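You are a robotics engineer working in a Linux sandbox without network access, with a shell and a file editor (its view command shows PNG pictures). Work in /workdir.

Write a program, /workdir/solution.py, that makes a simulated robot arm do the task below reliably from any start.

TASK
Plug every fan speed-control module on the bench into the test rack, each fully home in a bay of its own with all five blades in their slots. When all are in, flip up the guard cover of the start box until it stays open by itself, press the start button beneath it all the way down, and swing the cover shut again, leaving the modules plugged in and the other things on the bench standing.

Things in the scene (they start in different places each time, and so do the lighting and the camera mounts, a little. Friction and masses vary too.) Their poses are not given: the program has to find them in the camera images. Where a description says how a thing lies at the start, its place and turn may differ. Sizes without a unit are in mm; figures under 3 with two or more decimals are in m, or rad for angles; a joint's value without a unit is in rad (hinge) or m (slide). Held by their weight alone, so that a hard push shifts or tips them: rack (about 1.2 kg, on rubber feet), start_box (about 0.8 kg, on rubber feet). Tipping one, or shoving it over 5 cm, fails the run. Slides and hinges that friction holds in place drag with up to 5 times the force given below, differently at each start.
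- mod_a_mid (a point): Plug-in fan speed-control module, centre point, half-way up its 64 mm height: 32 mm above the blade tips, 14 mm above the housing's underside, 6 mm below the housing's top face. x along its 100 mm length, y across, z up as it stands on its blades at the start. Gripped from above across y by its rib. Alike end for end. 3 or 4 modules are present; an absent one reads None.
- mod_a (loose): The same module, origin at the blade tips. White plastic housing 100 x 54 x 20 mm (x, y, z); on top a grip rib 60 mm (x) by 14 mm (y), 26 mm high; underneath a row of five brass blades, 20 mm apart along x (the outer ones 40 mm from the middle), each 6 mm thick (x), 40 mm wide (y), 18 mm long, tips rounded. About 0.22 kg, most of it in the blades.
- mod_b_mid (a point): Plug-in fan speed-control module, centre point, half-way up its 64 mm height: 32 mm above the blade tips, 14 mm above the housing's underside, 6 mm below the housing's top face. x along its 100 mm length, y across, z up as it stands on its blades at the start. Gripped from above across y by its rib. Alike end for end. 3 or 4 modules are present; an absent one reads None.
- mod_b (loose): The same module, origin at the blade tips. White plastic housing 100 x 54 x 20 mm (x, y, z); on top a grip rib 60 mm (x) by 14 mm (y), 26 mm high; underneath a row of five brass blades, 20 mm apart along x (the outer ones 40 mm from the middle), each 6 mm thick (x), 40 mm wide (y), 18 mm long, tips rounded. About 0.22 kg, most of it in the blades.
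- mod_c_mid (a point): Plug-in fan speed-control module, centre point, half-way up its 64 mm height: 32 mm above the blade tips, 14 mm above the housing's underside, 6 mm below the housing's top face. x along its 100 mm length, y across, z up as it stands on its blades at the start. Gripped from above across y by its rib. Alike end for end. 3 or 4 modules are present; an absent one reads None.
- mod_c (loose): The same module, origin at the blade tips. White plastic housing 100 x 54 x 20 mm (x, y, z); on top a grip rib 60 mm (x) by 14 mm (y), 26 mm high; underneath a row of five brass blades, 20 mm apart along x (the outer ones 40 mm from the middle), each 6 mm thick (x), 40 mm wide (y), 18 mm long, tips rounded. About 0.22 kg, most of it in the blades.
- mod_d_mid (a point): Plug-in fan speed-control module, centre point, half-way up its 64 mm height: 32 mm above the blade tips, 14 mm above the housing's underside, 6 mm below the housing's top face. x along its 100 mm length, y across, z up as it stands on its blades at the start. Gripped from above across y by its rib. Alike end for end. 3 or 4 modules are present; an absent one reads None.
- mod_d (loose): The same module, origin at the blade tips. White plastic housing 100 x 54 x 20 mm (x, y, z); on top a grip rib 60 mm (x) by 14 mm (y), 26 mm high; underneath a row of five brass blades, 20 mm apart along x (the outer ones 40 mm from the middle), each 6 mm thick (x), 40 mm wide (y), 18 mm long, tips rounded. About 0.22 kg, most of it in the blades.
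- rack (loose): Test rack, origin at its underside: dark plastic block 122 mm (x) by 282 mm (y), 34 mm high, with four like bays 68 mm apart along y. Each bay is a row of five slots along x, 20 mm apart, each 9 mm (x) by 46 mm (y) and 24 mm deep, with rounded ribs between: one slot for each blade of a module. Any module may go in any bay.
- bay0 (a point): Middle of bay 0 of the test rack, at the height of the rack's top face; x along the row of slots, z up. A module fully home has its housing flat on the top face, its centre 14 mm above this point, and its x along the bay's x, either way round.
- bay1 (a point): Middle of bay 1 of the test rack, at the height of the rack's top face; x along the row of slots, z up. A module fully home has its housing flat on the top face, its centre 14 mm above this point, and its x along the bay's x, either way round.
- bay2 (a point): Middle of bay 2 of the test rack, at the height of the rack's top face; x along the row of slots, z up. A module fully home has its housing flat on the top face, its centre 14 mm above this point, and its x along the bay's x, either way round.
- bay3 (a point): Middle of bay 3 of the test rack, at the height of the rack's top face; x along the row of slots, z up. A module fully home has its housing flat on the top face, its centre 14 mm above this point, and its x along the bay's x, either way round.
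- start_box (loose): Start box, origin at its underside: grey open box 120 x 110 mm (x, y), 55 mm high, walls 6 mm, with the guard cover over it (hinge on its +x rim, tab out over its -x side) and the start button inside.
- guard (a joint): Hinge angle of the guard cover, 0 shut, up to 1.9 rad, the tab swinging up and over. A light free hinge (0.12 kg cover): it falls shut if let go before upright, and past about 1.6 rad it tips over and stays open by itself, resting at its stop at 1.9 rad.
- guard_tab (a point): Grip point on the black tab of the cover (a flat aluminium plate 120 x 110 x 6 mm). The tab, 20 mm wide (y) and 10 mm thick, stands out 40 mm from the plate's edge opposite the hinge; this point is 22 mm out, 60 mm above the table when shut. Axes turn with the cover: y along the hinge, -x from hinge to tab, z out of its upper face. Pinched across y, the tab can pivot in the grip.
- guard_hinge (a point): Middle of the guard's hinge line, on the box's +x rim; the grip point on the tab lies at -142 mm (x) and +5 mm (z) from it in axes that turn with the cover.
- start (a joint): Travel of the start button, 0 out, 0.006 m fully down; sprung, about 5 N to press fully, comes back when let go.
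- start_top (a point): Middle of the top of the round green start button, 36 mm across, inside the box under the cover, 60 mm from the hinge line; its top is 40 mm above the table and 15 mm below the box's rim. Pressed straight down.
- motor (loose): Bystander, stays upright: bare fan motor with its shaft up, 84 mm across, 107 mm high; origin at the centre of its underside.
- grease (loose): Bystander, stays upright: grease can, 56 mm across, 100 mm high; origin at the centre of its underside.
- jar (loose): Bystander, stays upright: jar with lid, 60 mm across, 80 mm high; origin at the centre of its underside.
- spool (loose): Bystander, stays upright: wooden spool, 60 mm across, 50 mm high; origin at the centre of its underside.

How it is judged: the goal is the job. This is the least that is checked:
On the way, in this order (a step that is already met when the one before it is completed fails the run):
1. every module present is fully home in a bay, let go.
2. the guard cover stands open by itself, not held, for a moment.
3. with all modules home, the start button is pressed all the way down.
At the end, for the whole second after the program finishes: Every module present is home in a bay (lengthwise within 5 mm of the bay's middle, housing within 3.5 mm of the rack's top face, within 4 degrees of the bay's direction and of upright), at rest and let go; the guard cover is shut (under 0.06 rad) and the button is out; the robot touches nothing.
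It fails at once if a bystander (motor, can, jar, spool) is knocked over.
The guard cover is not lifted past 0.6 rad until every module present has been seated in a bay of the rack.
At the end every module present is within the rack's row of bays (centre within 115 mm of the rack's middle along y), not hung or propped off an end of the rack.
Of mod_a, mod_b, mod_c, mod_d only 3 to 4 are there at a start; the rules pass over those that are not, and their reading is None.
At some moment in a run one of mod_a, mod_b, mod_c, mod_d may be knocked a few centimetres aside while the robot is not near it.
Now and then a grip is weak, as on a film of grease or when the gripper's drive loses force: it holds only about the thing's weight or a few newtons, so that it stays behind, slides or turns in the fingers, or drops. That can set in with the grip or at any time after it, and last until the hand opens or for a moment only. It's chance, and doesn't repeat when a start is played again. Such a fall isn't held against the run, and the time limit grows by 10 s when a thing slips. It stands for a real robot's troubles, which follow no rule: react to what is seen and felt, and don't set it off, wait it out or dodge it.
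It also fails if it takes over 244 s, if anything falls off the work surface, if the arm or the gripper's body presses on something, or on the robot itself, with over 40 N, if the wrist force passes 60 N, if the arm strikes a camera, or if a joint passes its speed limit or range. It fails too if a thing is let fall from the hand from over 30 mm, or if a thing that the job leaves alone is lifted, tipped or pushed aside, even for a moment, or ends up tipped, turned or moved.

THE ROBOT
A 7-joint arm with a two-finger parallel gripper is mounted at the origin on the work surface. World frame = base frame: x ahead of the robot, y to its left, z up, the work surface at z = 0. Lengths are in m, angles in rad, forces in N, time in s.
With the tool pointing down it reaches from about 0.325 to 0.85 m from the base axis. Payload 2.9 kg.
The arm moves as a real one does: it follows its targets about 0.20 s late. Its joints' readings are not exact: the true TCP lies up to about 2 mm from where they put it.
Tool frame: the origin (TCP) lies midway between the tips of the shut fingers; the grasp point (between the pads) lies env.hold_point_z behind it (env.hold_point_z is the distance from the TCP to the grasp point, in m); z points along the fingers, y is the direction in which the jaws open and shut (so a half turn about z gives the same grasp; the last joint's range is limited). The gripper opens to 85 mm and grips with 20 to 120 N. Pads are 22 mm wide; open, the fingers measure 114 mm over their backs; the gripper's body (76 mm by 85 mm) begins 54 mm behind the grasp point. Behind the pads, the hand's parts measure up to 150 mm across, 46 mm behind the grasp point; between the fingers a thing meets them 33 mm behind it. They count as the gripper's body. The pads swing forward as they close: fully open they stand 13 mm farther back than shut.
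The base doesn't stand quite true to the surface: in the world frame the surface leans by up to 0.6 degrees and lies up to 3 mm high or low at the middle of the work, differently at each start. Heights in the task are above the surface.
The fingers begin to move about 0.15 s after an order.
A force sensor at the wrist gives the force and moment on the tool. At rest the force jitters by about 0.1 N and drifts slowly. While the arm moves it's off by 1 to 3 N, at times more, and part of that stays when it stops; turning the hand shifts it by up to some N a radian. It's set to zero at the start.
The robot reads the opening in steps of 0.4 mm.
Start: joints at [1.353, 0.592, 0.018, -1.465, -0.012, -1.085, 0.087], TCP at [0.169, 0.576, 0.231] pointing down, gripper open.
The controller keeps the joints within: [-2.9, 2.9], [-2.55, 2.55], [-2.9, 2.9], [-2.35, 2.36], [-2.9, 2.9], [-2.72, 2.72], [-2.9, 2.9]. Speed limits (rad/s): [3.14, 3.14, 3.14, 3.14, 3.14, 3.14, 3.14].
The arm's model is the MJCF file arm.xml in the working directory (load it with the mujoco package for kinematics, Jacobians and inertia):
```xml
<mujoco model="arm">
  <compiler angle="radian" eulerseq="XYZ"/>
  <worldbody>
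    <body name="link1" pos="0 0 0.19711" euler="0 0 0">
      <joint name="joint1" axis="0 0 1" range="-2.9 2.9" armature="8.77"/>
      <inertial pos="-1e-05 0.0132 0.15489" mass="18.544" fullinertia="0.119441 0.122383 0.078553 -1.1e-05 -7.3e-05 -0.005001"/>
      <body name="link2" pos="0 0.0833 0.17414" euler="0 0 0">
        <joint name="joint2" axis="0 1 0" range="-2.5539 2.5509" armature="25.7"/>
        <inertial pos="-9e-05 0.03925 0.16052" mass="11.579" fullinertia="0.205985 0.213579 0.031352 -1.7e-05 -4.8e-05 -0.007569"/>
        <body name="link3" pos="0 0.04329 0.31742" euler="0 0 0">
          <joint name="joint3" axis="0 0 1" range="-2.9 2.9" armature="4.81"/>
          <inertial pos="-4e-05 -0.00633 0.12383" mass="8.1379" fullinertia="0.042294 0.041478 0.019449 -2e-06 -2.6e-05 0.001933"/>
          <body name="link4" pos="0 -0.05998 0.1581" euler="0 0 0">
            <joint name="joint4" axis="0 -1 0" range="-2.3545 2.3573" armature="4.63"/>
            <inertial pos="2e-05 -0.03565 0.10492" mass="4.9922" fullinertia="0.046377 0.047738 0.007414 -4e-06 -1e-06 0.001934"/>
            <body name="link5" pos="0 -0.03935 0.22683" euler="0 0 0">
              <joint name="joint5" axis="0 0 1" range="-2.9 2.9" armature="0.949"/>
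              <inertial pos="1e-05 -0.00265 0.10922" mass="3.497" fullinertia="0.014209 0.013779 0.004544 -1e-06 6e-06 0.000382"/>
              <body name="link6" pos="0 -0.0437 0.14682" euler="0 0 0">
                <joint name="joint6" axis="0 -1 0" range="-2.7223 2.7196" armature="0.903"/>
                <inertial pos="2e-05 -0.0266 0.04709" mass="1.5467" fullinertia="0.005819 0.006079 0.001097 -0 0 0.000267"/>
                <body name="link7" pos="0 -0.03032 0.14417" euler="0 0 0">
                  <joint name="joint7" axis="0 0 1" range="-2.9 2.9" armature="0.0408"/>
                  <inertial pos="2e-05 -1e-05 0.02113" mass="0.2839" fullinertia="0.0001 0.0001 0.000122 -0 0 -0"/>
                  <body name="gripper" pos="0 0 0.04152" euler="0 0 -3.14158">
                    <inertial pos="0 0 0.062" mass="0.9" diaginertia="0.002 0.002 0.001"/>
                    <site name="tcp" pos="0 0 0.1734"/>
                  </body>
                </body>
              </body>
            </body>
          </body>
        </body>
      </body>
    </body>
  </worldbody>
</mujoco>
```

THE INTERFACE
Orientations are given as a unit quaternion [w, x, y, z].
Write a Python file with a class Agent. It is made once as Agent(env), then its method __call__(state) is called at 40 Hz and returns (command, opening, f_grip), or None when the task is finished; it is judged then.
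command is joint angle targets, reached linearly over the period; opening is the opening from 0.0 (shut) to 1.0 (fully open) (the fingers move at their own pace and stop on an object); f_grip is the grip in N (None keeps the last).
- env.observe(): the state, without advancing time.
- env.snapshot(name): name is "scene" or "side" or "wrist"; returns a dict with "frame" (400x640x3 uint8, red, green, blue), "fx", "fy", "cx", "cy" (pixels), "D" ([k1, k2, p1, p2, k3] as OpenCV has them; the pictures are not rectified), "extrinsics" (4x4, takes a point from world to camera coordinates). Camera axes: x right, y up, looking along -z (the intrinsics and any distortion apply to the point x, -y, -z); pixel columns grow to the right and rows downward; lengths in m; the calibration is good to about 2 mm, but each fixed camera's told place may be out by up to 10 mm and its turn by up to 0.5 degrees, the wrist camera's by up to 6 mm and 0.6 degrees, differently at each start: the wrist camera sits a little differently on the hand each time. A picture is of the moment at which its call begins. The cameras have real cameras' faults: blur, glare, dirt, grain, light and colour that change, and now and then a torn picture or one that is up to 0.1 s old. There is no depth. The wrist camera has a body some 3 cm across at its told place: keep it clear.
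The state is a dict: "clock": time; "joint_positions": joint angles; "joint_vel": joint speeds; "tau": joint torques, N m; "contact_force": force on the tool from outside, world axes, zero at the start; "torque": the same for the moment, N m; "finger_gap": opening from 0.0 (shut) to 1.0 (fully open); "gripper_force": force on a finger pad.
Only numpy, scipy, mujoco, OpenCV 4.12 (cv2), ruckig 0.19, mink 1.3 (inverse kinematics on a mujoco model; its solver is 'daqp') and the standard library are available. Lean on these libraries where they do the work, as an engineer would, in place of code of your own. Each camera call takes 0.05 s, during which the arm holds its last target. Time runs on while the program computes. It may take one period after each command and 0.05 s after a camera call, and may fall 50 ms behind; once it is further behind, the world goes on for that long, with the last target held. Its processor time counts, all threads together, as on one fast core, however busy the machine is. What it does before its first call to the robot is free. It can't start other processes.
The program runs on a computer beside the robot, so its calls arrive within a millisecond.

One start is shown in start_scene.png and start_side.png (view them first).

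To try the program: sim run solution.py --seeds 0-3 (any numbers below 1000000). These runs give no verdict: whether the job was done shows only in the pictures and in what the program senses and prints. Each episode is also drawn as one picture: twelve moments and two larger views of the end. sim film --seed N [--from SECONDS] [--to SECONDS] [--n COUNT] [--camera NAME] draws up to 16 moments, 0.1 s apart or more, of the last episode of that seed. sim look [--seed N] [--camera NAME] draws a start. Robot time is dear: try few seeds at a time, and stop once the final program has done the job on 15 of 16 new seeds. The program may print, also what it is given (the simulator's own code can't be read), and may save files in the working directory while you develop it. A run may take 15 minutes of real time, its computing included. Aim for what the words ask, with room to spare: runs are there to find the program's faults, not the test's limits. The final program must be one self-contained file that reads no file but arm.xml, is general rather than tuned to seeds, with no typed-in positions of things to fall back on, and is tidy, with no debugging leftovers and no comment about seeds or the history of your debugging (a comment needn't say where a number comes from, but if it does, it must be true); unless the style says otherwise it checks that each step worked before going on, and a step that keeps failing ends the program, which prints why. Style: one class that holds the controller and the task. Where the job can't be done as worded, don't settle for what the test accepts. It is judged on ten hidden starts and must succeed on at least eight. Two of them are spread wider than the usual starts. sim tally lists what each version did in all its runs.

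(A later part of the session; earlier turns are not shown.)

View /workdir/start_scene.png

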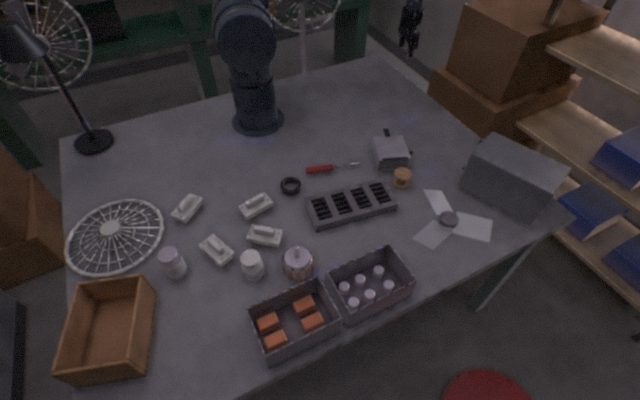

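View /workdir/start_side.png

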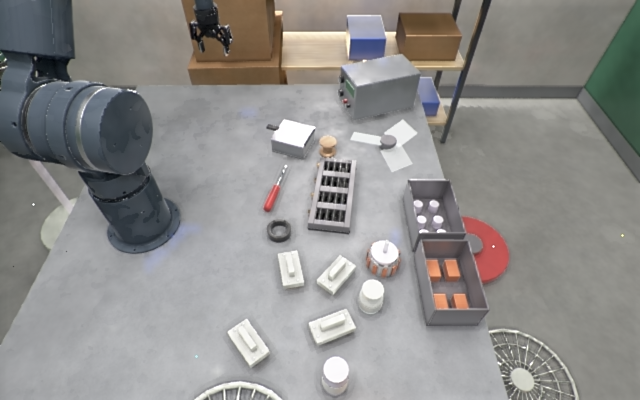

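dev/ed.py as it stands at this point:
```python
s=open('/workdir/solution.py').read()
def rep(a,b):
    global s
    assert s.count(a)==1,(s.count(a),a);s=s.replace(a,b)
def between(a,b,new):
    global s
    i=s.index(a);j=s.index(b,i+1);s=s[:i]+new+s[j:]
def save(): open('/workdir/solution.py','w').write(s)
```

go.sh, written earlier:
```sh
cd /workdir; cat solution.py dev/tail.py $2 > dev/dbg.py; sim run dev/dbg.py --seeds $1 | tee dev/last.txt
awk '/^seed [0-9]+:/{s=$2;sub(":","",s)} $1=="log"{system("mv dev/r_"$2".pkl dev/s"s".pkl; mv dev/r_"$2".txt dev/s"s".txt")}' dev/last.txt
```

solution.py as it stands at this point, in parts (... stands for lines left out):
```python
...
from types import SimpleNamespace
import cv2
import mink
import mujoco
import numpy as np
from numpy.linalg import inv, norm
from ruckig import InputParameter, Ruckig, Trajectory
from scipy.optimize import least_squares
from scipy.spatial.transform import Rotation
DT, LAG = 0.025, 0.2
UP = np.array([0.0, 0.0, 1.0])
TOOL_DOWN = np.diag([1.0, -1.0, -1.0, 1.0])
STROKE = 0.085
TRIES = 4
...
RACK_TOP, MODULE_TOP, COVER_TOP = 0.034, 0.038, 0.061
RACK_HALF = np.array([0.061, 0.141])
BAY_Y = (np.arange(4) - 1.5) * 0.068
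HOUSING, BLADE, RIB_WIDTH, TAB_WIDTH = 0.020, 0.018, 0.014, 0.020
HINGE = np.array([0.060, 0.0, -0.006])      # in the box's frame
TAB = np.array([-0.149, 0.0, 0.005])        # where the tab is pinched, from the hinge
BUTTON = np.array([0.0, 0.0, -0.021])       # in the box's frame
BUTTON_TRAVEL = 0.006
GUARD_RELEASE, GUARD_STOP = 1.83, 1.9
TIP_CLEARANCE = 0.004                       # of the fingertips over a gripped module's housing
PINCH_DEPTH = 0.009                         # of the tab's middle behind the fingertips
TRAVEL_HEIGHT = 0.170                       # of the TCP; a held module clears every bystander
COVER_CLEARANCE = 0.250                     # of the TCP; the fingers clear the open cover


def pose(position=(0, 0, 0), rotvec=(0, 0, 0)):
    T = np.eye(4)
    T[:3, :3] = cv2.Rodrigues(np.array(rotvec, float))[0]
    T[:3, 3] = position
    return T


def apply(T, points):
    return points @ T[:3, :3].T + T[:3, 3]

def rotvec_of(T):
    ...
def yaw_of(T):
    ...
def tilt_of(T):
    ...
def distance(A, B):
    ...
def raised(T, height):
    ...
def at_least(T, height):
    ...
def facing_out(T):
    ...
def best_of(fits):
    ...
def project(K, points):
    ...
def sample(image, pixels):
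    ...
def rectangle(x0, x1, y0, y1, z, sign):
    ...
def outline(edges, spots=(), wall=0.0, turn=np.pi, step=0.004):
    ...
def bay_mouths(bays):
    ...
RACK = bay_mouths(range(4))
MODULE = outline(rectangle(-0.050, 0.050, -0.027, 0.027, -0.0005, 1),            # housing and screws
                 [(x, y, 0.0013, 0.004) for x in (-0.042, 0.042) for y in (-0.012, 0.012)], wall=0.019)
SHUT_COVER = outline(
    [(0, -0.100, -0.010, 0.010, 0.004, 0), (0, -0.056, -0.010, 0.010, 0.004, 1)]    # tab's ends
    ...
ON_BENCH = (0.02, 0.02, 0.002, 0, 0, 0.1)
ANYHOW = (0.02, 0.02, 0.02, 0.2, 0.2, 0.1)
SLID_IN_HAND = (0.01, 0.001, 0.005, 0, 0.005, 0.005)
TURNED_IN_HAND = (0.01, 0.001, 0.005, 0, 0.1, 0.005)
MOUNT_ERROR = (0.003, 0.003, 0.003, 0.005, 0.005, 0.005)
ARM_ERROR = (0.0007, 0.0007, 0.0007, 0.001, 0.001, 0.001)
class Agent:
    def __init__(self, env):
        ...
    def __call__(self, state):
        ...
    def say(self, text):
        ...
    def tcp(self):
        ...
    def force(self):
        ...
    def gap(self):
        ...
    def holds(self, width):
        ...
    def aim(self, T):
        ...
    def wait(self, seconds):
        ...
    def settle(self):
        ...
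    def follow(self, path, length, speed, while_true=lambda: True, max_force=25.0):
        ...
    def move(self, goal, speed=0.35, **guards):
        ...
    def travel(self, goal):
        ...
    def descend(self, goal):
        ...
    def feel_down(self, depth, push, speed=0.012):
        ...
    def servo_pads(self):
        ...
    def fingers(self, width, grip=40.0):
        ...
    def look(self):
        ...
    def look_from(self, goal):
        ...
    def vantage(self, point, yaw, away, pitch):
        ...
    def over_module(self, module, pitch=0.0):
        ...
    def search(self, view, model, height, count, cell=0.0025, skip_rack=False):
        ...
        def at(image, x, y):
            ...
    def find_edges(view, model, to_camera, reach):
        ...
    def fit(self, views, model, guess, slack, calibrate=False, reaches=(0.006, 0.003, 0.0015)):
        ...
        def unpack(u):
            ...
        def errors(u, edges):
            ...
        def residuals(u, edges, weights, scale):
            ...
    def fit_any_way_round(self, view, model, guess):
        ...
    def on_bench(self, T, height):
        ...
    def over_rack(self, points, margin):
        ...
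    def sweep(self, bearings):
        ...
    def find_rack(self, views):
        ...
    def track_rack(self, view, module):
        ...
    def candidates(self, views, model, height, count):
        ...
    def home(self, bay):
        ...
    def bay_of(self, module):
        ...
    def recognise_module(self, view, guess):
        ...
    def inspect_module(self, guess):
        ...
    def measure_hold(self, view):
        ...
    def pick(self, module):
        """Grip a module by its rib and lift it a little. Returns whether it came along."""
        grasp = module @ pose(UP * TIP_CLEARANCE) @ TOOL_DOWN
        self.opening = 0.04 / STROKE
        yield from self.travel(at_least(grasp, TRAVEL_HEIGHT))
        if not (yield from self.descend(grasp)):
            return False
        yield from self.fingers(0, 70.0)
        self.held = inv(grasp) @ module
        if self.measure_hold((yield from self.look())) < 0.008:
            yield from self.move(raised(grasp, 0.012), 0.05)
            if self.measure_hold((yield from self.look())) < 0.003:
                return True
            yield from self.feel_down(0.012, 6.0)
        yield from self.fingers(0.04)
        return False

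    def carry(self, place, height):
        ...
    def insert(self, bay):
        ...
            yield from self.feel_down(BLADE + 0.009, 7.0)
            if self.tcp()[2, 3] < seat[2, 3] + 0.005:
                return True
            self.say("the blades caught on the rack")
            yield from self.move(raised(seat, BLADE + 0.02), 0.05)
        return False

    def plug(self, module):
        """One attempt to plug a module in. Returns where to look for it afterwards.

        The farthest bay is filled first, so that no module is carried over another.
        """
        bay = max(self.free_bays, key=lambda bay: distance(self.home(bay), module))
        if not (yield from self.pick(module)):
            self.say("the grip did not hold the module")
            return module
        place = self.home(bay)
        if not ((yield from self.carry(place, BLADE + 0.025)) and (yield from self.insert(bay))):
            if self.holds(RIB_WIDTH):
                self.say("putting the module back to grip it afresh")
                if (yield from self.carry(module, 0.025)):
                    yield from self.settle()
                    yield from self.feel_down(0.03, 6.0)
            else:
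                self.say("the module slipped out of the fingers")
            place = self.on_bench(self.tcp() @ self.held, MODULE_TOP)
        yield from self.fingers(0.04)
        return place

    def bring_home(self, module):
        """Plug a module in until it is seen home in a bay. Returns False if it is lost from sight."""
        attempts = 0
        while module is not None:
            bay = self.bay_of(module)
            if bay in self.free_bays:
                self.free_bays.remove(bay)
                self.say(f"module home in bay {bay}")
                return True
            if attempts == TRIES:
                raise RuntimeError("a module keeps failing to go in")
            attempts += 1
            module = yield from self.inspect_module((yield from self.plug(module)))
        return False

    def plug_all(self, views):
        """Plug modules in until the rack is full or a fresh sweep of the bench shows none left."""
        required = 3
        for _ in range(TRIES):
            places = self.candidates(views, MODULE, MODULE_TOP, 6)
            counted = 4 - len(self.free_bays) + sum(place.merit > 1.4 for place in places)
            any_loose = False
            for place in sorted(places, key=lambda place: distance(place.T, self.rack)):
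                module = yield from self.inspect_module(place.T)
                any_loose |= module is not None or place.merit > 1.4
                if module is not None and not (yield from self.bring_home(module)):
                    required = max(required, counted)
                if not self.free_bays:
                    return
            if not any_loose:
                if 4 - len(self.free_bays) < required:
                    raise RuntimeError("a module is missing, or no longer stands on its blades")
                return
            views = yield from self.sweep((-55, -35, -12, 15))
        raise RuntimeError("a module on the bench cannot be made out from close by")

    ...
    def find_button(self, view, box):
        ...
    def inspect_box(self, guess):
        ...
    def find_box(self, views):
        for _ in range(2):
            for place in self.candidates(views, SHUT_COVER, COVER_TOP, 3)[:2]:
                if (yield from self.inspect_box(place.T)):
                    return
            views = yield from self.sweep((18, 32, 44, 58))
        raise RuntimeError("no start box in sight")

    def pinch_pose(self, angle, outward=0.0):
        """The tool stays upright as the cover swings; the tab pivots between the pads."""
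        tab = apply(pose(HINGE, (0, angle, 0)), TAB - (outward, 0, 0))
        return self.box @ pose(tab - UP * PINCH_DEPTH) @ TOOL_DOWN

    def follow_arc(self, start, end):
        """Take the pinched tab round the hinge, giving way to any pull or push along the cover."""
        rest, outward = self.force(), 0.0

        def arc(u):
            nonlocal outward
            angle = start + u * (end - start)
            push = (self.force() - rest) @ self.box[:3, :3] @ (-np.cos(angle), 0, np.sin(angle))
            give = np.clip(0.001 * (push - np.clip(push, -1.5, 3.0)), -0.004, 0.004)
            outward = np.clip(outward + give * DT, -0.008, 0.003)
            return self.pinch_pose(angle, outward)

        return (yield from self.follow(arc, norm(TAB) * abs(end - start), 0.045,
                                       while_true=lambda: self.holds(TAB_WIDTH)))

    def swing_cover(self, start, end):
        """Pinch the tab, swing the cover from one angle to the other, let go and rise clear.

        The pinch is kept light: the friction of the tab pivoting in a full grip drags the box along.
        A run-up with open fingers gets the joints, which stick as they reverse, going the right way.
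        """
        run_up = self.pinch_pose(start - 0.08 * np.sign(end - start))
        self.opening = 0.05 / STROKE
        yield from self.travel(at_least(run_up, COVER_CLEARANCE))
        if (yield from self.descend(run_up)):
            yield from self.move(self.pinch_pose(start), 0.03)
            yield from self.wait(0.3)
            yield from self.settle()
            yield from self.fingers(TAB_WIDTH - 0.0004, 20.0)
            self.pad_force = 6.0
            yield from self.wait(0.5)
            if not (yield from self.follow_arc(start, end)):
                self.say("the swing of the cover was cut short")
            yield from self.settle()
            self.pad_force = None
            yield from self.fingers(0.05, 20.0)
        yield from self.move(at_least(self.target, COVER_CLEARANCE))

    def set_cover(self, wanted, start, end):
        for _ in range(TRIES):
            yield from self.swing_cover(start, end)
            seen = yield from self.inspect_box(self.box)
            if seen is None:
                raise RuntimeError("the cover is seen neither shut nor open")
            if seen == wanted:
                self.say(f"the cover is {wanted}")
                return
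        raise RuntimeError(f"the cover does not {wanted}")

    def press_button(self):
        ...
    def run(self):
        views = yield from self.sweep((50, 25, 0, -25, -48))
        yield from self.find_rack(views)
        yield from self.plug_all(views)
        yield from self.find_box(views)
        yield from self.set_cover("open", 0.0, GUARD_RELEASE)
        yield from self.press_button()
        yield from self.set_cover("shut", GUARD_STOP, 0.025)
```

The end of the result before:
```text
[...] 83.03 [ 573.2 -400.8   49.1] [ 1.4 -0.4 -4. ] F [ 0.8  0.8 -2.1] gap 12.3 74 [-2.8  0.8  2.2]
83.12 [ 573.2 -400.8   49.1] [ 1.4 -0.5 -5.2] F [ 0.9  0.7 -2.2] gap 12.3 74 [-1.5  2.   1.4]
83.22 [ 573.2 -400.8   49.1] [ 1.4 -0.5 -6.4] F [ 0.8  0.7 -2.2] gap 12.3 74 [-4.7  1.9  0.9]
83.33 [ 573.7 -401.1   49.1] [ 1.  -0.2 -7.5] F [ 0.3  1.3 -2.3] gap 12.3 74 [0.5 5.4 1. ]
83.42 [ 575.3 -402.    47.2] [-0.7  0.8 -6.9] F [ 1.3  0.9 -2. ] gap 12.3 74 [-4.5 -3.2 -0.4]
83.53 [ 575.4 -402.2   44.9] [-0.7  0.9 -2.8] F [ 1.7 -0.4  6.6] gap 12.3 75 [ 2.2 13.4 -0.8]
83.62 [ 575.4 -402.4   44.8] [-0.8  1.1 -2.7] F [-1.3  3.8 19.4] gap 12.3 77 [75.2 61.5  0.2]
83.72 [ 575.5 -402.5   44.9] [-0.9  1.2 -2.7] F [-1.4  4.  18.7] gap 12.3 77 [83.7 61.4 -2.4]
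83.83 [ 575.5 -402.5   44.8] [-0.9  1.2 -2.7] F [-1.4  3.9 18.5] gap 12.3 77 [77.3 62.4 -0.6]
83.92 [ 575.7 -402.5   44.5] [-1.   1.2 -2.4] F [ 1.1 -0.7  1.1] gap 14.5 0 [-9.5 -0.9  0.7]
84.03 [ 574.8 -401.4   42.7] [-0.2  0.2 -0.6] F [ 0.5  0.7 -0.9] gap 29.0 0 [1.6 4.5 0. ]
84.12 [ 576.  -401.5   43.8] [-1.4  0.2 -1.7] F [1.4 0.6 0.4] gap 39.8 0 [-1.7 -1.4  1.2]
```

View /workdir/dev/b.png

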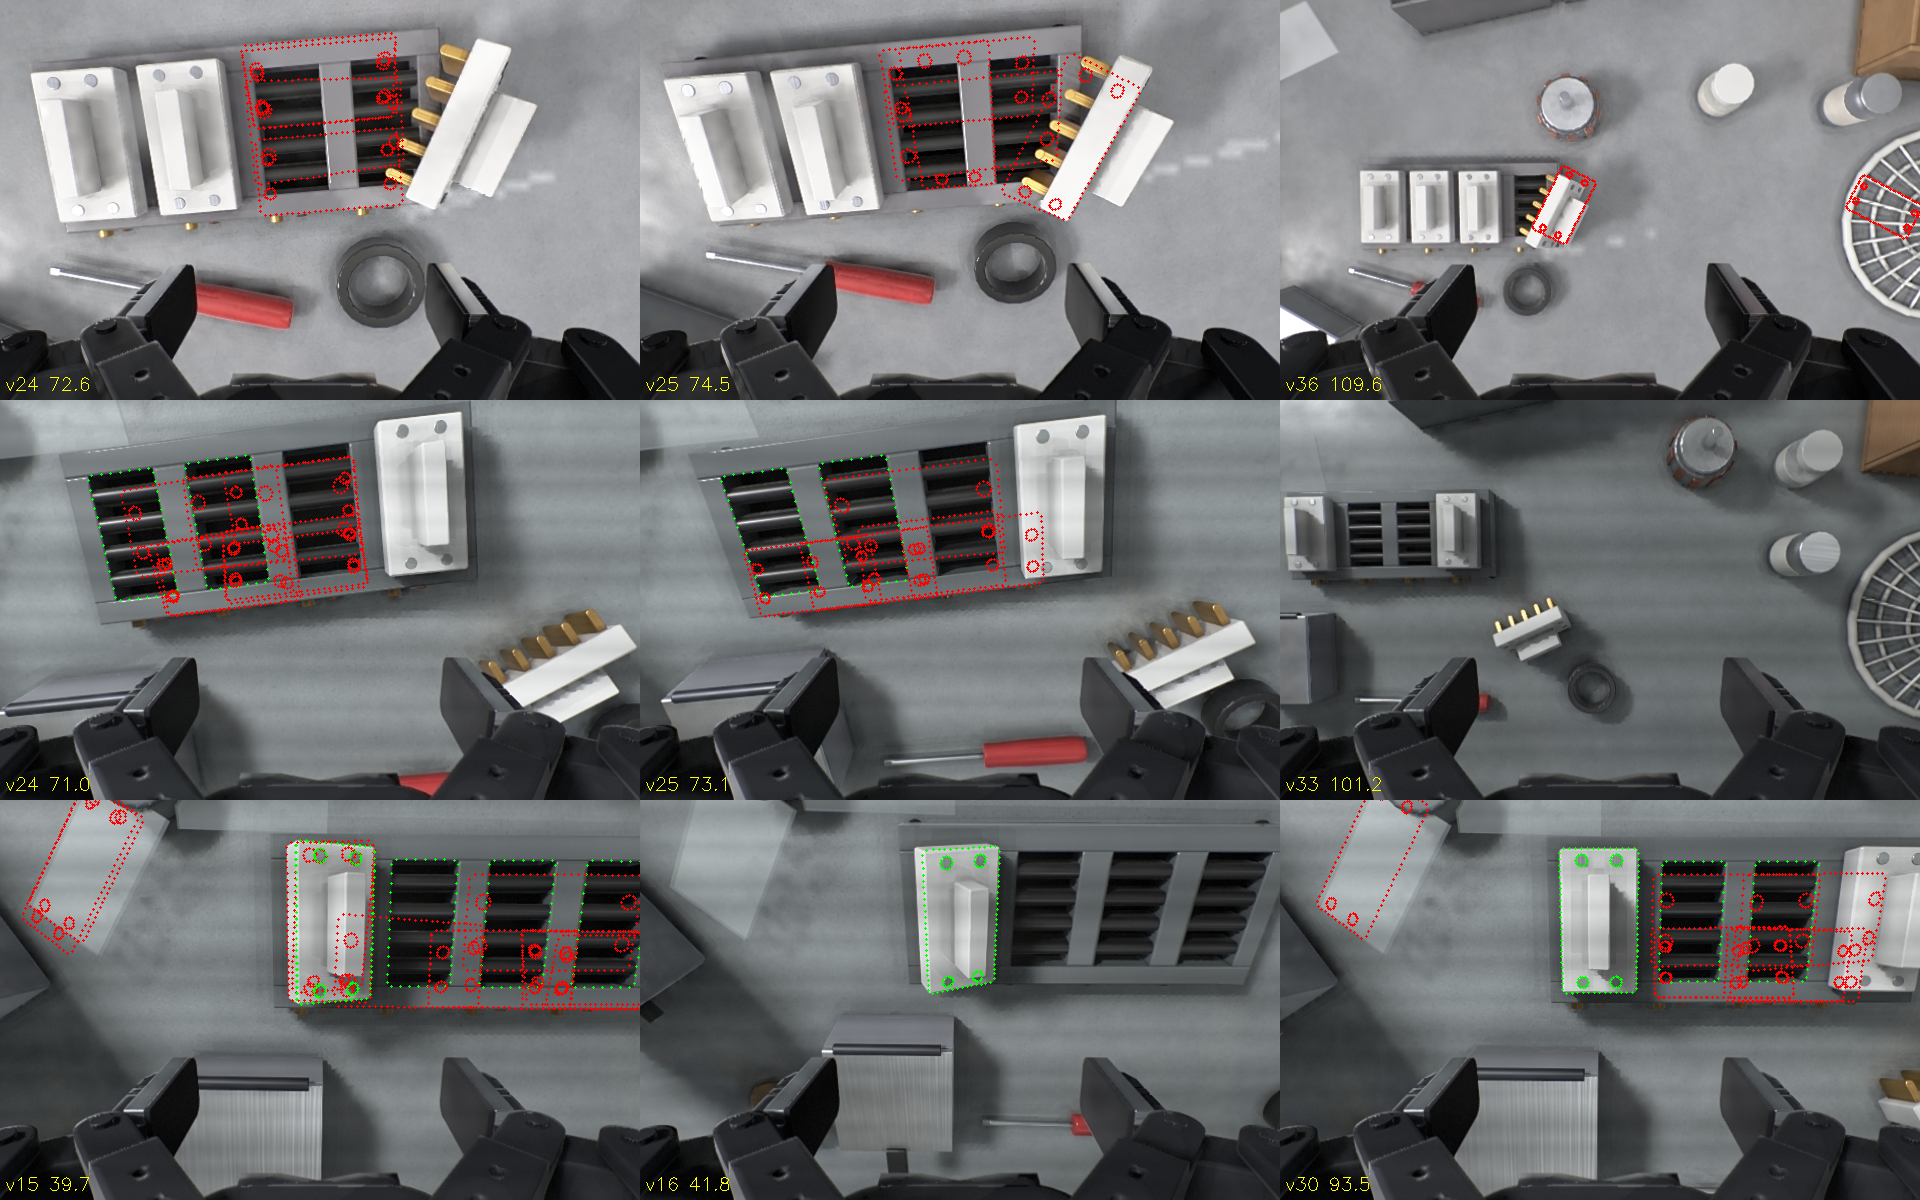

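```bash
cd /workdir/dev; python - <<'E'
from ed import *
between('TAB = np','BUTTON = ','')
between('GUARD_RELEASE, GUARD','TIP_CLEAR','')
between('PINCH_DEPTH = ','TRAVEL_HEIGHT =','')
rep('''the open cover
''','''the open cover

# The cover's swings: its angles, and where the tab pivots in the pinch (distance from the hinge,
# depth behind the fingertips). A tab gripped while it stands upright pivots about the very tips.
OPENING = SimpleNamespace(result="open", start=0.0, end=1.83, radius=0.149, depth=0.009)
SHUTTING = SimpleNamespace(result="shut", start=1.9, end=0.025, radius=0.141, depth=0.002)
''')
between('    def pinch_pose','    def follow_arc','''    def pinch_pose(self, swing, angle, outward=0.0):
        """The tool stays upright as the cover swings; the tab pivots between the pads."""
        tab = apply(pose(HINGE, (0, angle, 0)), np.array([-swing.radius - outward, 0, 0.005]))
        return self.box @ pose(tab - UP * swing.depth) @ TOOL_DOWN

''')
rep('def follow_arc(self, start, end)','def follow_arc(self, swing)')
rep('angle = start + u * (end - start)','angle = swing.start + u * (swing.end - swing.start)')
rep('self.pinch_pose(angle, outward)','self.pinch_pose(swing, angle, outward)')
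rep('norm(TAB) * abs(end - start)','swing.radius * abs(swing.end - swing.start)')
rep('def swing_cover(self, start, end)','def swing_cover(self, swing)')
rep('self.pinch_pose(start - 0.08 * np.sign(end - start))','self.pinch_pose(swing, swing.start - 0.08 * np.sign(swing.end - swing.start))')
rep('self.pinch_pose(start)','self.pinch_pose(swing, swing.start)')
rep('self.follow_arc(start, end)','self.follow_arc(swing)')
rep('set_cover(self, wanted, start, end)','set_cover(self, swing)');rep('self.swing_cover(start, end)','self.swing_cover(swing)')
import ed;ed.s=ed.s.replace('wanted','swing.result')
rep('"open", 0.0, GUARD_RELEASE','OPENING');rep('"shut", GUARD_STOP, 0.025','SHUTTING')
between('        if self.measure_hold((yield from self.look())) < 0.008','    def carry','''        firm = self.measure_hold((yield from self.look())) < 0.008
        for lifted in (raised(grasp, 0.012), at_least(grasp, TRAVEL_HEIGHT)):
            if firm:
                yield from self.move(lifted, 0.15)
                firm = self.measure_hold((yield from self.look())) < 0.002
        if not firm:
            yield from self.put_down(module)
        return firm

    def put_down(self, place):
        """Lower the module, if it is still held, to the place below, and let go."""
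        if self.holds(RIB_WIDTH):
            goal = raised(place, 0.002) @ inv(self.held)
            if self.target[2, 3] > goal[2, 3] + 0.04:
                yield from self.descend(goal)
            else:
                yield from self.move(goal, 0.03, max_force=8)
                yield from self.settle()
        yield from self.fingers(0.04)

''')
rep('and lift it a little. Returns whether it came along.','and lift it. If it slips on the way, put it down and return False.')
between('    def plug(self','    def bring_home','''    def plug(self, module):
        """One attempt to plug a module into the next free bay. Returns where to look for it afterwards."""
        bay = self.free_bays[0]
        if not (yield from self.pick(module)):
            self.say("the grip did not hold the module")
            return module
        if (yield from self.carry(self.home(bay), BLADE + 0.025)) and (yield from self.insert(bay)):
            yield from self.fingers(0.04)
            return self.home(bay)
        if self.holds(RIB_WIDTH):
            self.say("putting the module back to grip it afresh")
            if (yield from self.carry(module, 0.035)):
                yield from self.put_down(module)
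                return module
            if self.holds(RIB_WIDTH):
                raise RuntimeError("the module bumped into something on its way back")
        self.say("the module slipped out of the fingers")
        return self.on_bench(self.tcp() @ self.held, MODULE_TOP)

''')
rep('''            any_loose = False
''','''            if places:                              # farthest bay first: no module is carried over another
                self.free_bays.sort(key=lambda bay: -distance(self.home(bay), places[0].T))
            any_loose = False
''')
rep('''        self.say("the module slipped out of the fingers")
''','''        self.say("the module slipped out of the fingers")
        self.opening = 0.04 / STROKE
''')
save()
E
cd ..; time bash dev/go.sh 20-23; for s in 20 21 22 23; do echo == $s; grep -v -e ' hold [01]\.' -e '\*\*' dev/s$s.txt; done
```

```bash
cd /workdir; sed -n 1,290p solution.py; awk 'length>112' solution.py
```

```text
seed 20: ran (76.89 s, 3.12 s of it while the program computed)
  peaks (forces smoothed over 0.04 s; joint_speed as a share of its limit): {'wrist_N': 5.97, 'joint_speed': 0.73}
  printed:
    [ 36.1 s] the grip did not hold the module
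    [ 48.5 s] the grip did not hold the module
    [ 60.7 s] the grip did not hold the module
    [ 73.1 s] the grip did not hold the module
    [ 75.5 s] giving up: a module keeps failing to go in
    log 524900
seed 21: ran (77.53 s, 3.35 s of it while the program computed)
  peaks (forces smoothed over 0.04 s; joint_speed as a share of its limit): {'wrist_N': 10.09, 'joint_speed': 0.74}
  printed:
    [ 36.7 s] the grip did not hold the module
    [ 49.1 s] the grip did not hold the module
    [ 61.4 s] the grip did not hold the module
    [ 73.8 s] the grip did not hold the module
    [ 76.0 s] giving up: a module keeps failing to go in
    log 536131
seed 22: ran (78.04 s, 3.29 s of it while the program computed)
  peaks (forces smoothed over 0.04 s; joint_speed as a share of its limit): {'wrist_N': 30.63, 'joint_speed': 0.73}
  printed:
    [ 37.9 s] the grip did not hold the module
    [ 50.3 s] the grip did not hold the module
    [ 62.1 s] the grip did not hold the module
    [ 74.3 s] the grip did not hold the module
    [ 76.5 s] giving up: a module keeps failing to go in
    log 530802
seed 23: ran (71.07 s, 2.62 s of it while the program computed)
  peaks (forces smoothed over 0.04 s; joint_speed as a share of its limit): {'wrist_N': 16.94, 'joint_speed': 0.73}
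  printed:
    [ 37.6 s] the grip did not hold the module
    [ 46.5 s] the grip did not hold the module
    [ 58.5 s] the grip did not hold the module
    [ 67.4 s] the grip did not hold the module
    [ 69.7 s] giving up: a module keeps failing to go in
    log 506398
seed 20 drawn, picture: /workdir/pics/film_23_20.png
seed 21 drawn, picture: /workdir/pics/film_23_21.png
seed 22 drawn, picture: /workdir/pics/film_23_22.png
seed 23 drawn, picture: /workdir/pics/film_23_23.png
4 run
== 20
[ 22.7] v10 mount [ 0.6 -0.3  2.7] [0.2 0.2 0.1] 0.97 rack [517.1  26.4  33. ] [  0.1  -0.3 -13.4]
[ 22.7] v10 cand 1.73[ 494.3 -276.2] 1.70[649.6 -80.6] 1.66[ 361.4 -248.6] 0.95[ 443.6 -266.1]
[ 26.3] v11 module [648.5 -81.1  36.4] [  0.2  -0.2 -37.5] d [-0.6 -1.1 -0.1] [ 0.   0.  -0.2] m0.90
[ 33.1] v14 hold 3.9 m0.64 [-0.8  0.2 -7.9] [-0.   0.2 -0.1] gap 12.7 gf 68
[ 38.4] v15 module [648.5 -83.   36.4] [  0.2  -0.2 -37.9] d [ 1.2 -1.5 -0. ] [ 0.   0.  -0.5] m0.90
[ 45.5] v18 hold 3.7 m0.54 [-0.6  0.2 -7.7] [-0.   0.1 -0. ] gap 12.7 gf 68
[ 50.9] v19 module [649.6 -82.6  36.4] [  0.2  -0.2 -37.7] d [0.6 0.9 0. ] [0.  0.  0.2] m0.92
[ 57.6] v22 hold 3.8 m0.73 [-0.6  0.1 -7.8] [-0.   0.1 -0. ] gap 12.7 gf 68
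[ 63.1] v23 module [649.4 -85.   36.5] [  0.2  -0.2 -38.1] d [ 1.3 -2.   0. ] [-0.   0.  -0.4] m0.92
[ 70.0] v26 hold 3.8 m0.54 [-0.6  0.2 -7.8] [-0.   0.1 -0. ] gap 12.7 gf 68
[ 75.5] v27 module [649.3 -87.3  36.3] [  0.2  -0.2 -38.6] d [ 1.3 -1.9 -0.2] [ 0.   0.  -0.5] m0.90
== 21
[ 22.8] v10 mount [1.2 1.  2.7] [-0.  -0.2  0. ] 0.95 rack [558.   90.6  32.6] [ -0.    0.4 -12.6]
[ 22.8] v10 cand 1.76[ 481.3 -397.4] 1.71[ 535.9 -178.9] 1.60[ 392.7 -169.9] 1.54[ 397.  -294.1]
[ 26.8] v11 module [ 534.3 -177.5   35.8] [ -0.4   0.2 -71.3] d [-1.9 -1.1  0.5] [0.  0.  0.1] m0.90
[ 33.7] v14 hold 2.4 m0.63 [-0.6  0.2 -6.6] [0. 0. 0.] gap 12.7 gf 68
[ 39.0] v15 module [ 533.1 -178.    35.6] [ -0.4   0.2 -71.4] d [ 0.  -1.2 -0.2] [ 0.   0.  -0.1] m0.89
[ 46.0] v18 hold 2.6 m0.63 [-0.3  0.2 -6.8] [0.  0.1 0. ] gap 12.7 gf 68
[ 51.4] v19 module [ 534.7 -176.5   35.3] [ -0.4   0.2 -71.4] d [-0.9  1.9 -0.2] [-0.  0.  0.] m0.96
[ 58.4] v22 hold 2.4 m0.63 [-0.2  0.2 -6.7] [0.  0.1 0.1] gap 12.7 gf 68
[ 63.6] v23 module [ 537.4 -174.7   35.4] [ -0.4   0.2 -71.5] d [-0.8  3.2  0. ] [-0.   0.  -0.1] m0.96
[ 70.7] v26 hold 2.6 m0.62 [ 0.5  0.3 -6.9] [0.  0.  0.1] gap 12.7 gf 68
[ 76.0] v27 module [ 538.4 -176.2   36. ] [ -0.4   0.2 -71.5] d [1.7 0.4 0.7] [0. 0. 0.] m0.93
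== 22
[ 23.6] v10 mount [ 0.2 -1.8 -1.2] [-0.2 -0.   0.1] 0.95 rack [516.6 138.5  30.3] [ 0.   0.1 -2.7]
[ 23.6] v10 cand 1.73[ 415.4 -336.6] 1.72[ 580.7 -389.7] 1.70[ 559.7 -137.1] 1.69[ 424.9 -199.3]
[ 27.9] v11 module [ 556.9 -136.1   32.4] [ 0.1  0.1 39.1] d [-1.6  2.5 -0.4] [-0.   0.  -0.2] m0.94
[ 34.9] v14 hold 5.5 m0.67 [-1.4  0.6 -4.6] [0.  6.4 0.1] gap 12.7 gf 69
[ 40.1] v15 module [ 558.2 -136.    33.1] [ 0.1  0.1 39.1] d [ 1.1 -0.7  0.7] [0. 0. 0.] m0.94
[ 47.1] v18 hold 4.2 m0.61 [-2.1  0.7 -8.7] [0.  0.2 0.1] gap 12.7 gf 68
[ 52.6] v19 module [ 560.3 -133.1   32.8] [ 0.1  0.1 39.3] d [ 3.4  0.9 -0.3] [0.  0.  0.2] m0.93
[ 59.6] v22 hold 3.9 m0.68 [-1.9  0.7 -7.2] [0.  4.6 0. ] gap 12.7 gf 68
[ 64.3] v23 module [ 563.5 -134.3   32.9] [ 0.1  0.1 39.5] d [ 1.7 -2.9  0.1] [0.  0.  0.1] m0.97
[ 71.4] v26 hold 5.6 m0.71 [-1.9  0.6 -9.9] [-0.   6.5 -0. ] gap 12.3 gf 74
[ 76.5] v27 module [ 567.4 -133.3   32.9] [ 0.1  0.1 39.5] d [ 3.6 -1.8  0. ] [-0.  0.  0.] m0.96
== 23
[ 23.2] v10 mount [-0.1 -2.4  4.2] [ 0.1 -0.2  0. ] 0.99 rack [537.2 146.1  35. ] [ -0.1  -0.2 -12.4]
[ 23.2] v10 cand 1.68[ 569.7 -298.1] 1.62[ 345.3 -346.7] 1.59[ 488.8 -153.1] 1.57[ 452.8 -296.1]
[ 27.6] v11 module [ 489.2 -152.9   39.5] [-0.2 -0.  59.2] d [ 0.3 -0.3  0.2] [ 0.   0.  -0.1] m0.91
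[ 34.7] v14 hold 2.8 m0.79 [-0.3  0.9 -7.3] [ 0.  -0.1 -0.2] gap 12.7 gf 68
[ 39.9] v15 module [ 488.5 -152.4   39.1] [-0.2 -0.  59. ] d [ 0.   0.8 -0.4] [ 0.   0.  -0.3] m0.92
[ 45.1] v17 hold 2.5 m0.89 [ 0.   0.3 -6.5] [-0.   0.  -0.2] gap 12.3 gf 74
[ 48.8] v18 module [ 488.7 -153.    39.3] [-0.2 -0.  59. ] d [-0.4 -0.4  0.2] [ 0.  0. -0.] m0.90
[ 55.6] v21 hold 2.7 m0.81 [ 0.1  0.9 -7.1] [ 0.  -0.1 -0.2] gap 12.7 gf 68
[ 60.9] v22 module [ 487.8 -153.6   39.5] [-0.2 -0.  58.7] d [-1.   0.4  0.1] [ 0.   0.  -0.3] m0.90
[ 66.0] v24 hold 2.4 m0.90 [ 0.4  0.3 -6.8] [-0.   0.1 -0.2] gap 12.3 gf 74
[ 69.7] v25 module [ 488.  -154.3   39.3] [-0.2 -0.  58.6] d [-0.5 -0.4 -0.2] [ 0.   0.  -0.1] m0.90

real	3m31.399s
user	0m0.081s
sys	0m0.039s
```

```text
"""Plug the fan modules into the test rack, then press the guarded start button.

Everything is located with the wrist camera by fitting outline models to picture edges; the
camera's mount is calibrated on the rack at every start. The task is a generator that yields
once per control period.
"""
from types import SimpleNamespace

import cv2
import mink
import mujoco
import numpy as np
from numpy.linalg import inv, norm
from ruckig import InputParameter, Ruckig, Trajectory
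from scipy.optimize import least_squares
from scipy.spatial.transform import Rotation

DT, LAG = 0.025, 0.2
UP = np.array([0.0, 0.0, 1.0])
TOOL_DOWN = np.diag([1.0, -1.0, -1.0, 1.0])
STROKE = 0.085
TRIES = 4

# A thing's frame lies in the middle of the face that the camera sees from above: the rack's top,
# the top of a module's housing, the top of the shut cover. Their heights over the bench:
RACK_TOP, MODULE_TOP, COVER_TOP = 0.034, 0.038, 0.061
RACK_HALF = np.array([0.061, 0.141])
BAY_Y = (np.arange(4) - 1.5) * 0.068
HOUSING, BLADE, RIB_WIDTH, TAB_WIDTH = 0.020, 0.018, 0.014, 0.020
HINGE = np.array([0.060, 0.0, -0.006])      # in the box's frame
BUTTON = np.array([0.0, 0.0, -0.021])       # in the box's frame
BUTTON_TRAVEL = 0.006
TIP_CLEARANCE = 0.004                       # of the fingertips over a gripped module's housing
TRAVEL_HEIGHT = 0.170                       # of the TCP; a held module clears every bystander
COVER_CLEARANCE = 0.250                     # of the TCP; the fingers clear the open cover

# The cover's swings: its angles, and where the tab pivots in the pinch (distance from the hinge,
# depth behind the fingertips). A tab gripped while it stands upright pivots about the very tips.
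OPENING = SimpleNamespace(result="open", start=0.0, end=1.83, radius=0.149, depth=0.009)
SHUTTING = SimpleNamespace(result="shut", start=1.9, end=0.025, radius=0.141, depth=0.002)


def pose(position=(0, 0, 0), rotvec=(0, 0, 0)):
    T = np.eye(4)
    T[:3, :3] = cv2.Rodrigues(np.array(rotvec, float))[0]
    T[:3, 3] = position
    return T


def apply(T, points):
    return points @ T[:3, :3].T + T[:3, 3]


def rotvec_of(T):
    return Rotation.from_matrix(T[:3, :3]).as_rotvec()


def yaw_of(T):
    return np.arctan2(T[1, 0], T[0, 0])


def tilt_of(T):
    return np.arccos(np.clip(T[2, 2], -1, 1))


def distance(A, B):
    """Distance in plan between two frames."""
    return norm(A[:2, 3] - B[:2, 3])


def raised(T, height):
    return pose(UP * height) @ T


def at_least(T, height):
    return raised(T, max(height - T[2, 3], 0))


def facing_out(T):
    """Of the two frames of a thing that is alike end for end, the one with x away from the base."""
    return T if T[:2, 0] @ T[:2, 3] >= 0 else T @ pose(rotvec=UP * np.pi)


def best_of(fits):
    return max(fits, key=lambda result: result.match)


def project(K, points):
    return points[:, :2] / points[:, 2:] * K.diagonal()[:2] + K[:2, 2]


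def sample(image, pixels):
    return cv2.remap(image, pixels.astype(np.float32), None, cv2.INTER_LINEAR)


def rectangle(x0, x1, y0, y1, z, sign):
    """Four edges (axis, place, start, end, z, sign of the brightness step along the axis).

    The sign given is +1 for a bright inside, -1 for a dark one and 0 for either.
    """
    return [(0, x0, y0, y1, z, sign), (0, x1, y0, y1, z, -sign),
            (1, y0, x0, x1, z, sign), (1, y1, x0, x1, z, -sign)]


def outline(edges, spots=(), wall=0.0, turn=np.pi, step=0.004):
    """Model made of straight edges and dark round spots (x, y, z, radius); alike after `turn`.

    A bright block's edges have a wall below them: where it shows, its foot is the outline.
    """
    rows = []
    for axis, place, start, end, z, sign in edges:
        for s in np.linspace(start + 0.003, end - 0.003, int((end - start) / step)):
            rows.append(((s, place, z, 0, 1, 0) if axis else (place, s, z, 1, 0, 0)) + (sign, wall))
    for x, y, z, radius in spots:
        for angle in np.arange(12) * np.pi / 6:
            c, s = np.cos(angle), np.sin(angle)
            rows.append((x + radius * c, y + radius * s, z, c, s, 0, 1, 0))
    rows = np.array(rows)
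    return SimpleNamespace(edges=edges, spots=spots, turn=turn, points=rows[:, :3], normals=rows[:, 3:6],
                           tangents=np.cross(UP, rows[:, 3:6]), signs=rows[:, 6], walls=rows[:, 7])


def bay_mouths(bays):
    return outline([edge for y in BAY_Y[list(bays)]
                    for edge in rectangle(-0.0445, 0.0445, y - 0.023, y + 0.023, 0, -1)], step=0.006)


RACK = bay_mouths(range(4))
MODULE = outline(rectangle(-0.050, 0.050, -0.027, 0.027, -0.0005, 1),            # housing and screws
                 [(x, y, 0.0013, 0.004) for x in (-0.042, 0.042) for y in (-0.012, 0.012)], wall=0.019)
SHUT_COVER = outline(
    [(0, -0.100, -0.010, 0.010, 0.004, 0), (0, -0.056, -0.010, 0.010, 0.004, 1)]    # tab's ends
    + [(1, y, -0.100, -0.056, 0.004, 0) for y in (-0.010, 0.010)]               # tab's sides
    + [(0, 0.056, -0.045, 0.045, 0, -1)]                                        # hinge bar
    + [(1, y, -0.060, 0.054, 0, 0) for y in (-0.055, 0.055)]                    # plate's sides
    + [(0, -0.060, -0.055, -0.012, 0, 0), (0, -0.060, 0.012, 0.055, 0, 0)],     # plate's front
    turn=2 * np.pi, step=0.003)

# How far a fit may leave its guess: standard deviations along and about the thing's own axes.
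ON_BENCH = (0.02, 0.02, 0.002, 0, 0, 0.1)
ANYHOW = (0.02, 0.02, 0.02, 0.2, 0.2, 0.1)
SLID_IN_HAND = (0.01, 0.001, 0.005, 0, 0.005, 0.005)
TURNED_IN_HAND = (0.01, 0.001, 0.005, 0, 0.1, 0.005)
MOUNT_ERROR = (0.003, 0.003, 0.003, 0.005, 0.005, 0.005)
ARM_ERROR = (0.0007, 0.0007, 0.0007, 0.001, 0.001, 0.001)


class Agent:
    def __init__(self, env):
        cv2.setNumThreads(1)
        self.env = env
        self.model = mujoco.MjModel.from_xml_path("arm.xml")
        self.data = mujoco.MjData(self.model)
        self.joints = mink.Configuration(self.model)
        self.tool_task = mink.FrameTask("tcp", "site", 1.0, 0.5, lm_damping=1e-3)
        self.elbow_task = mink.PostureTask(self.model, 1e-4 + 1e-2 * np.eye(7)[2], gain=0.02)
        self.limits = [mink.ConfigurationLimit(self.model),
                       mink.VelocityLimit(self.model, {f"joint{i}": 2.3 for i in range(1, 8)})]
        self.state = env.observe()
        self.joints.update(np.array(self.state["joint_positions"]))
        self.elbow_task.set_target(self.joints.q)
        self.target = self.tcp()
        self.opening, self.grip = 1.0, 40.0
        self.pad_force = None           # if set, the opening is servoed to press this lightly
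        self.mount = None               # the camera in the tool's frame, with OpenCV's axes
        self.rack = self.box = None
        self.free_bays = list(range(4))
        self.held = None                # the gripped module in the tool's frame
        self.task = self.run()

    def __call__(self, state):
        self.state = state
        try:
            next(self.task)
        except StopIteration:
            return None
        except RuntimeError as reason:
            self.say(f"giving up: {reason}")
            return None
        if self.pad_force is not None:
            self.servo_pads()
        return self.joints.q, self.opening, self.grip

    def say(self, text):
        print(f"[{self.state['clock']:5.1f} s] {text}")

    # ------------------------------------------------------------------ motion

    def tcp(self):
        self.data.qpos[:] = self.state["joint_positions"]
        mujoco.mj_kinematics(self.model, self.data)
        T = pose(self.data.site("tcp").xpos)
        T[:3, :3] = self.data.site("tcp").xmat.reshape(3, 3)
        return T

    def force(self):
        return np.array(self.state["contact_force"])

    def gap(self):
        return self.state["finger_gap"] * STROKE

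    def holds(self, width):
        return abs(self.gap() - width) < 0.004

    def aim(self, T):
        self.target = T
        self.tool_task.set_target(mink.SE3.from_matrix(T))
        for _ in range(2):
            velocity = mink.solve_ik(self.joints, [self.tool_task, self.elbow_task], DT / 2, "daqp",
                                     damping=1e-6, limits=self.limits)
            self.joints.integrate_inplace(velocity, DT / 2)

    def wait(self, seconds):
        for _ in range(round(seconds / DT)):
            yield

    def settle(self):
        """Wait until the lagging arm has come to rest."""
        yield from self.wait(0.2)
        for _ in range(12):
            before = self.tcp()
            yield from self.wait(0.1)
            change = inv(before) @ self.tcp()
            if norm(change[:3, 3]) + 0.2 * norm(rotvec_of(change)) < 0.0005:
                return

    def follow(self, path, length, speed, while_true=lambda: True, max_force=25.0):
        """Run along path(0..1). Halts and returns False on a bump or when the condition ends."""
        request, profile = InputParameter(1), Trajectory(1)
        length = max(length, 1e-4)
        request.current_position, request.target_position = [0.0], [length]
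        request.max_velocity, request.max_acceleration, request.max_jerk = [speed], [0.9], [6.0]
        Ruckig(1).calculate(request, profile)
        rest = self.force()
        for t in np.arange(DT, profile.duration + DT, DT):
            if norm(self.force() - rest) > max_force:
                self.aim(self.tcp())
                return False
            if not while_true():
                return False
            self.aim(path(profile.at_time(min(t, profile.duration))[0][0] / length))
            yield
        return True

    def move(self, goal, speed=0.35, **guards):
        start = self.target
        change = inv(start) @ goal
        shift, turn = change[:3, 3], rotvec_of(change)
        return (yield from self.follow(lambda u: start @ pose(u * shift, u * turn),
                                       max(norm(shift), 0.25 * norm(turn)), speed, **guards))

    def travel(self, goal):
        """Rise clear of everything on the bench, then go to a pose over it."""
        if self.target[2, 3] < TRAVEL_HEIGHT - 0.02:
            yield from self.move(at_least(self.target, TRAVEL_HEIGHT))
        if not (yield from self.move(goal)):
            raise RuntimeError("the hand bumped into something on its way")

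    def descend(self, goal):
        """Come down on a pose, the last part slowly. Returns False if something is in the way."""
        if not (yield from self.move(goal @ pose(-UP * 0.04), max_force=10)):
            return False
        yield from self.wait(0.2)
        if not (yield from self.move(goal, 0.05, max_force=8)):
            return False
        yield from self.settle()
        return True

    def feel_down(self, depth, push, speed=0.012):
        """Creep down, giving way sideways, until pushing that hard. Returns False if nothing is met."""
        rest, floor = self.force(), self.target[2, 3] - depth - LAG * speed
        while self.target[2, 3] > floor:
            force = self.force() - rest
            if force[2] > push:
                self.aim(raised(self.target, LAG * speed))
                yield from self.wait(0.25)
                return True
            give = np.clip(0.001 * (force[:2] - np.clip(force[:2], -2, 2)), -0.005, 0.005)
            self.aim(pose(np.r_[give, -speed] * DT) @ self.target)
            yield
        return False

    def servo_pads(self):
        pressing = self.state["gripper_force"]
        rate = 1e-4 * (pressing - self.pad_force) if pressing > 1.0 else -0.01
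        self.opening = max(self.opening * STROKE + rate * DT, self.gap() - 0.0008, 0) / STROKE

    def fingers(self, width, grip=40.0):
        """Order the fingers to a width and wait until they stop."""
        self.opening, self.grip = width / STROKE, grip
            for score, T in self.search(view, model, self.rack[2, 3] - RACK_TOP + height, count, skip_rack=True):
            turned = best_of(self.fit([view], MODULE, expected @ pose(-UP * sunk, (0, pitch, 0)), TURNED_IN_HAND)
```

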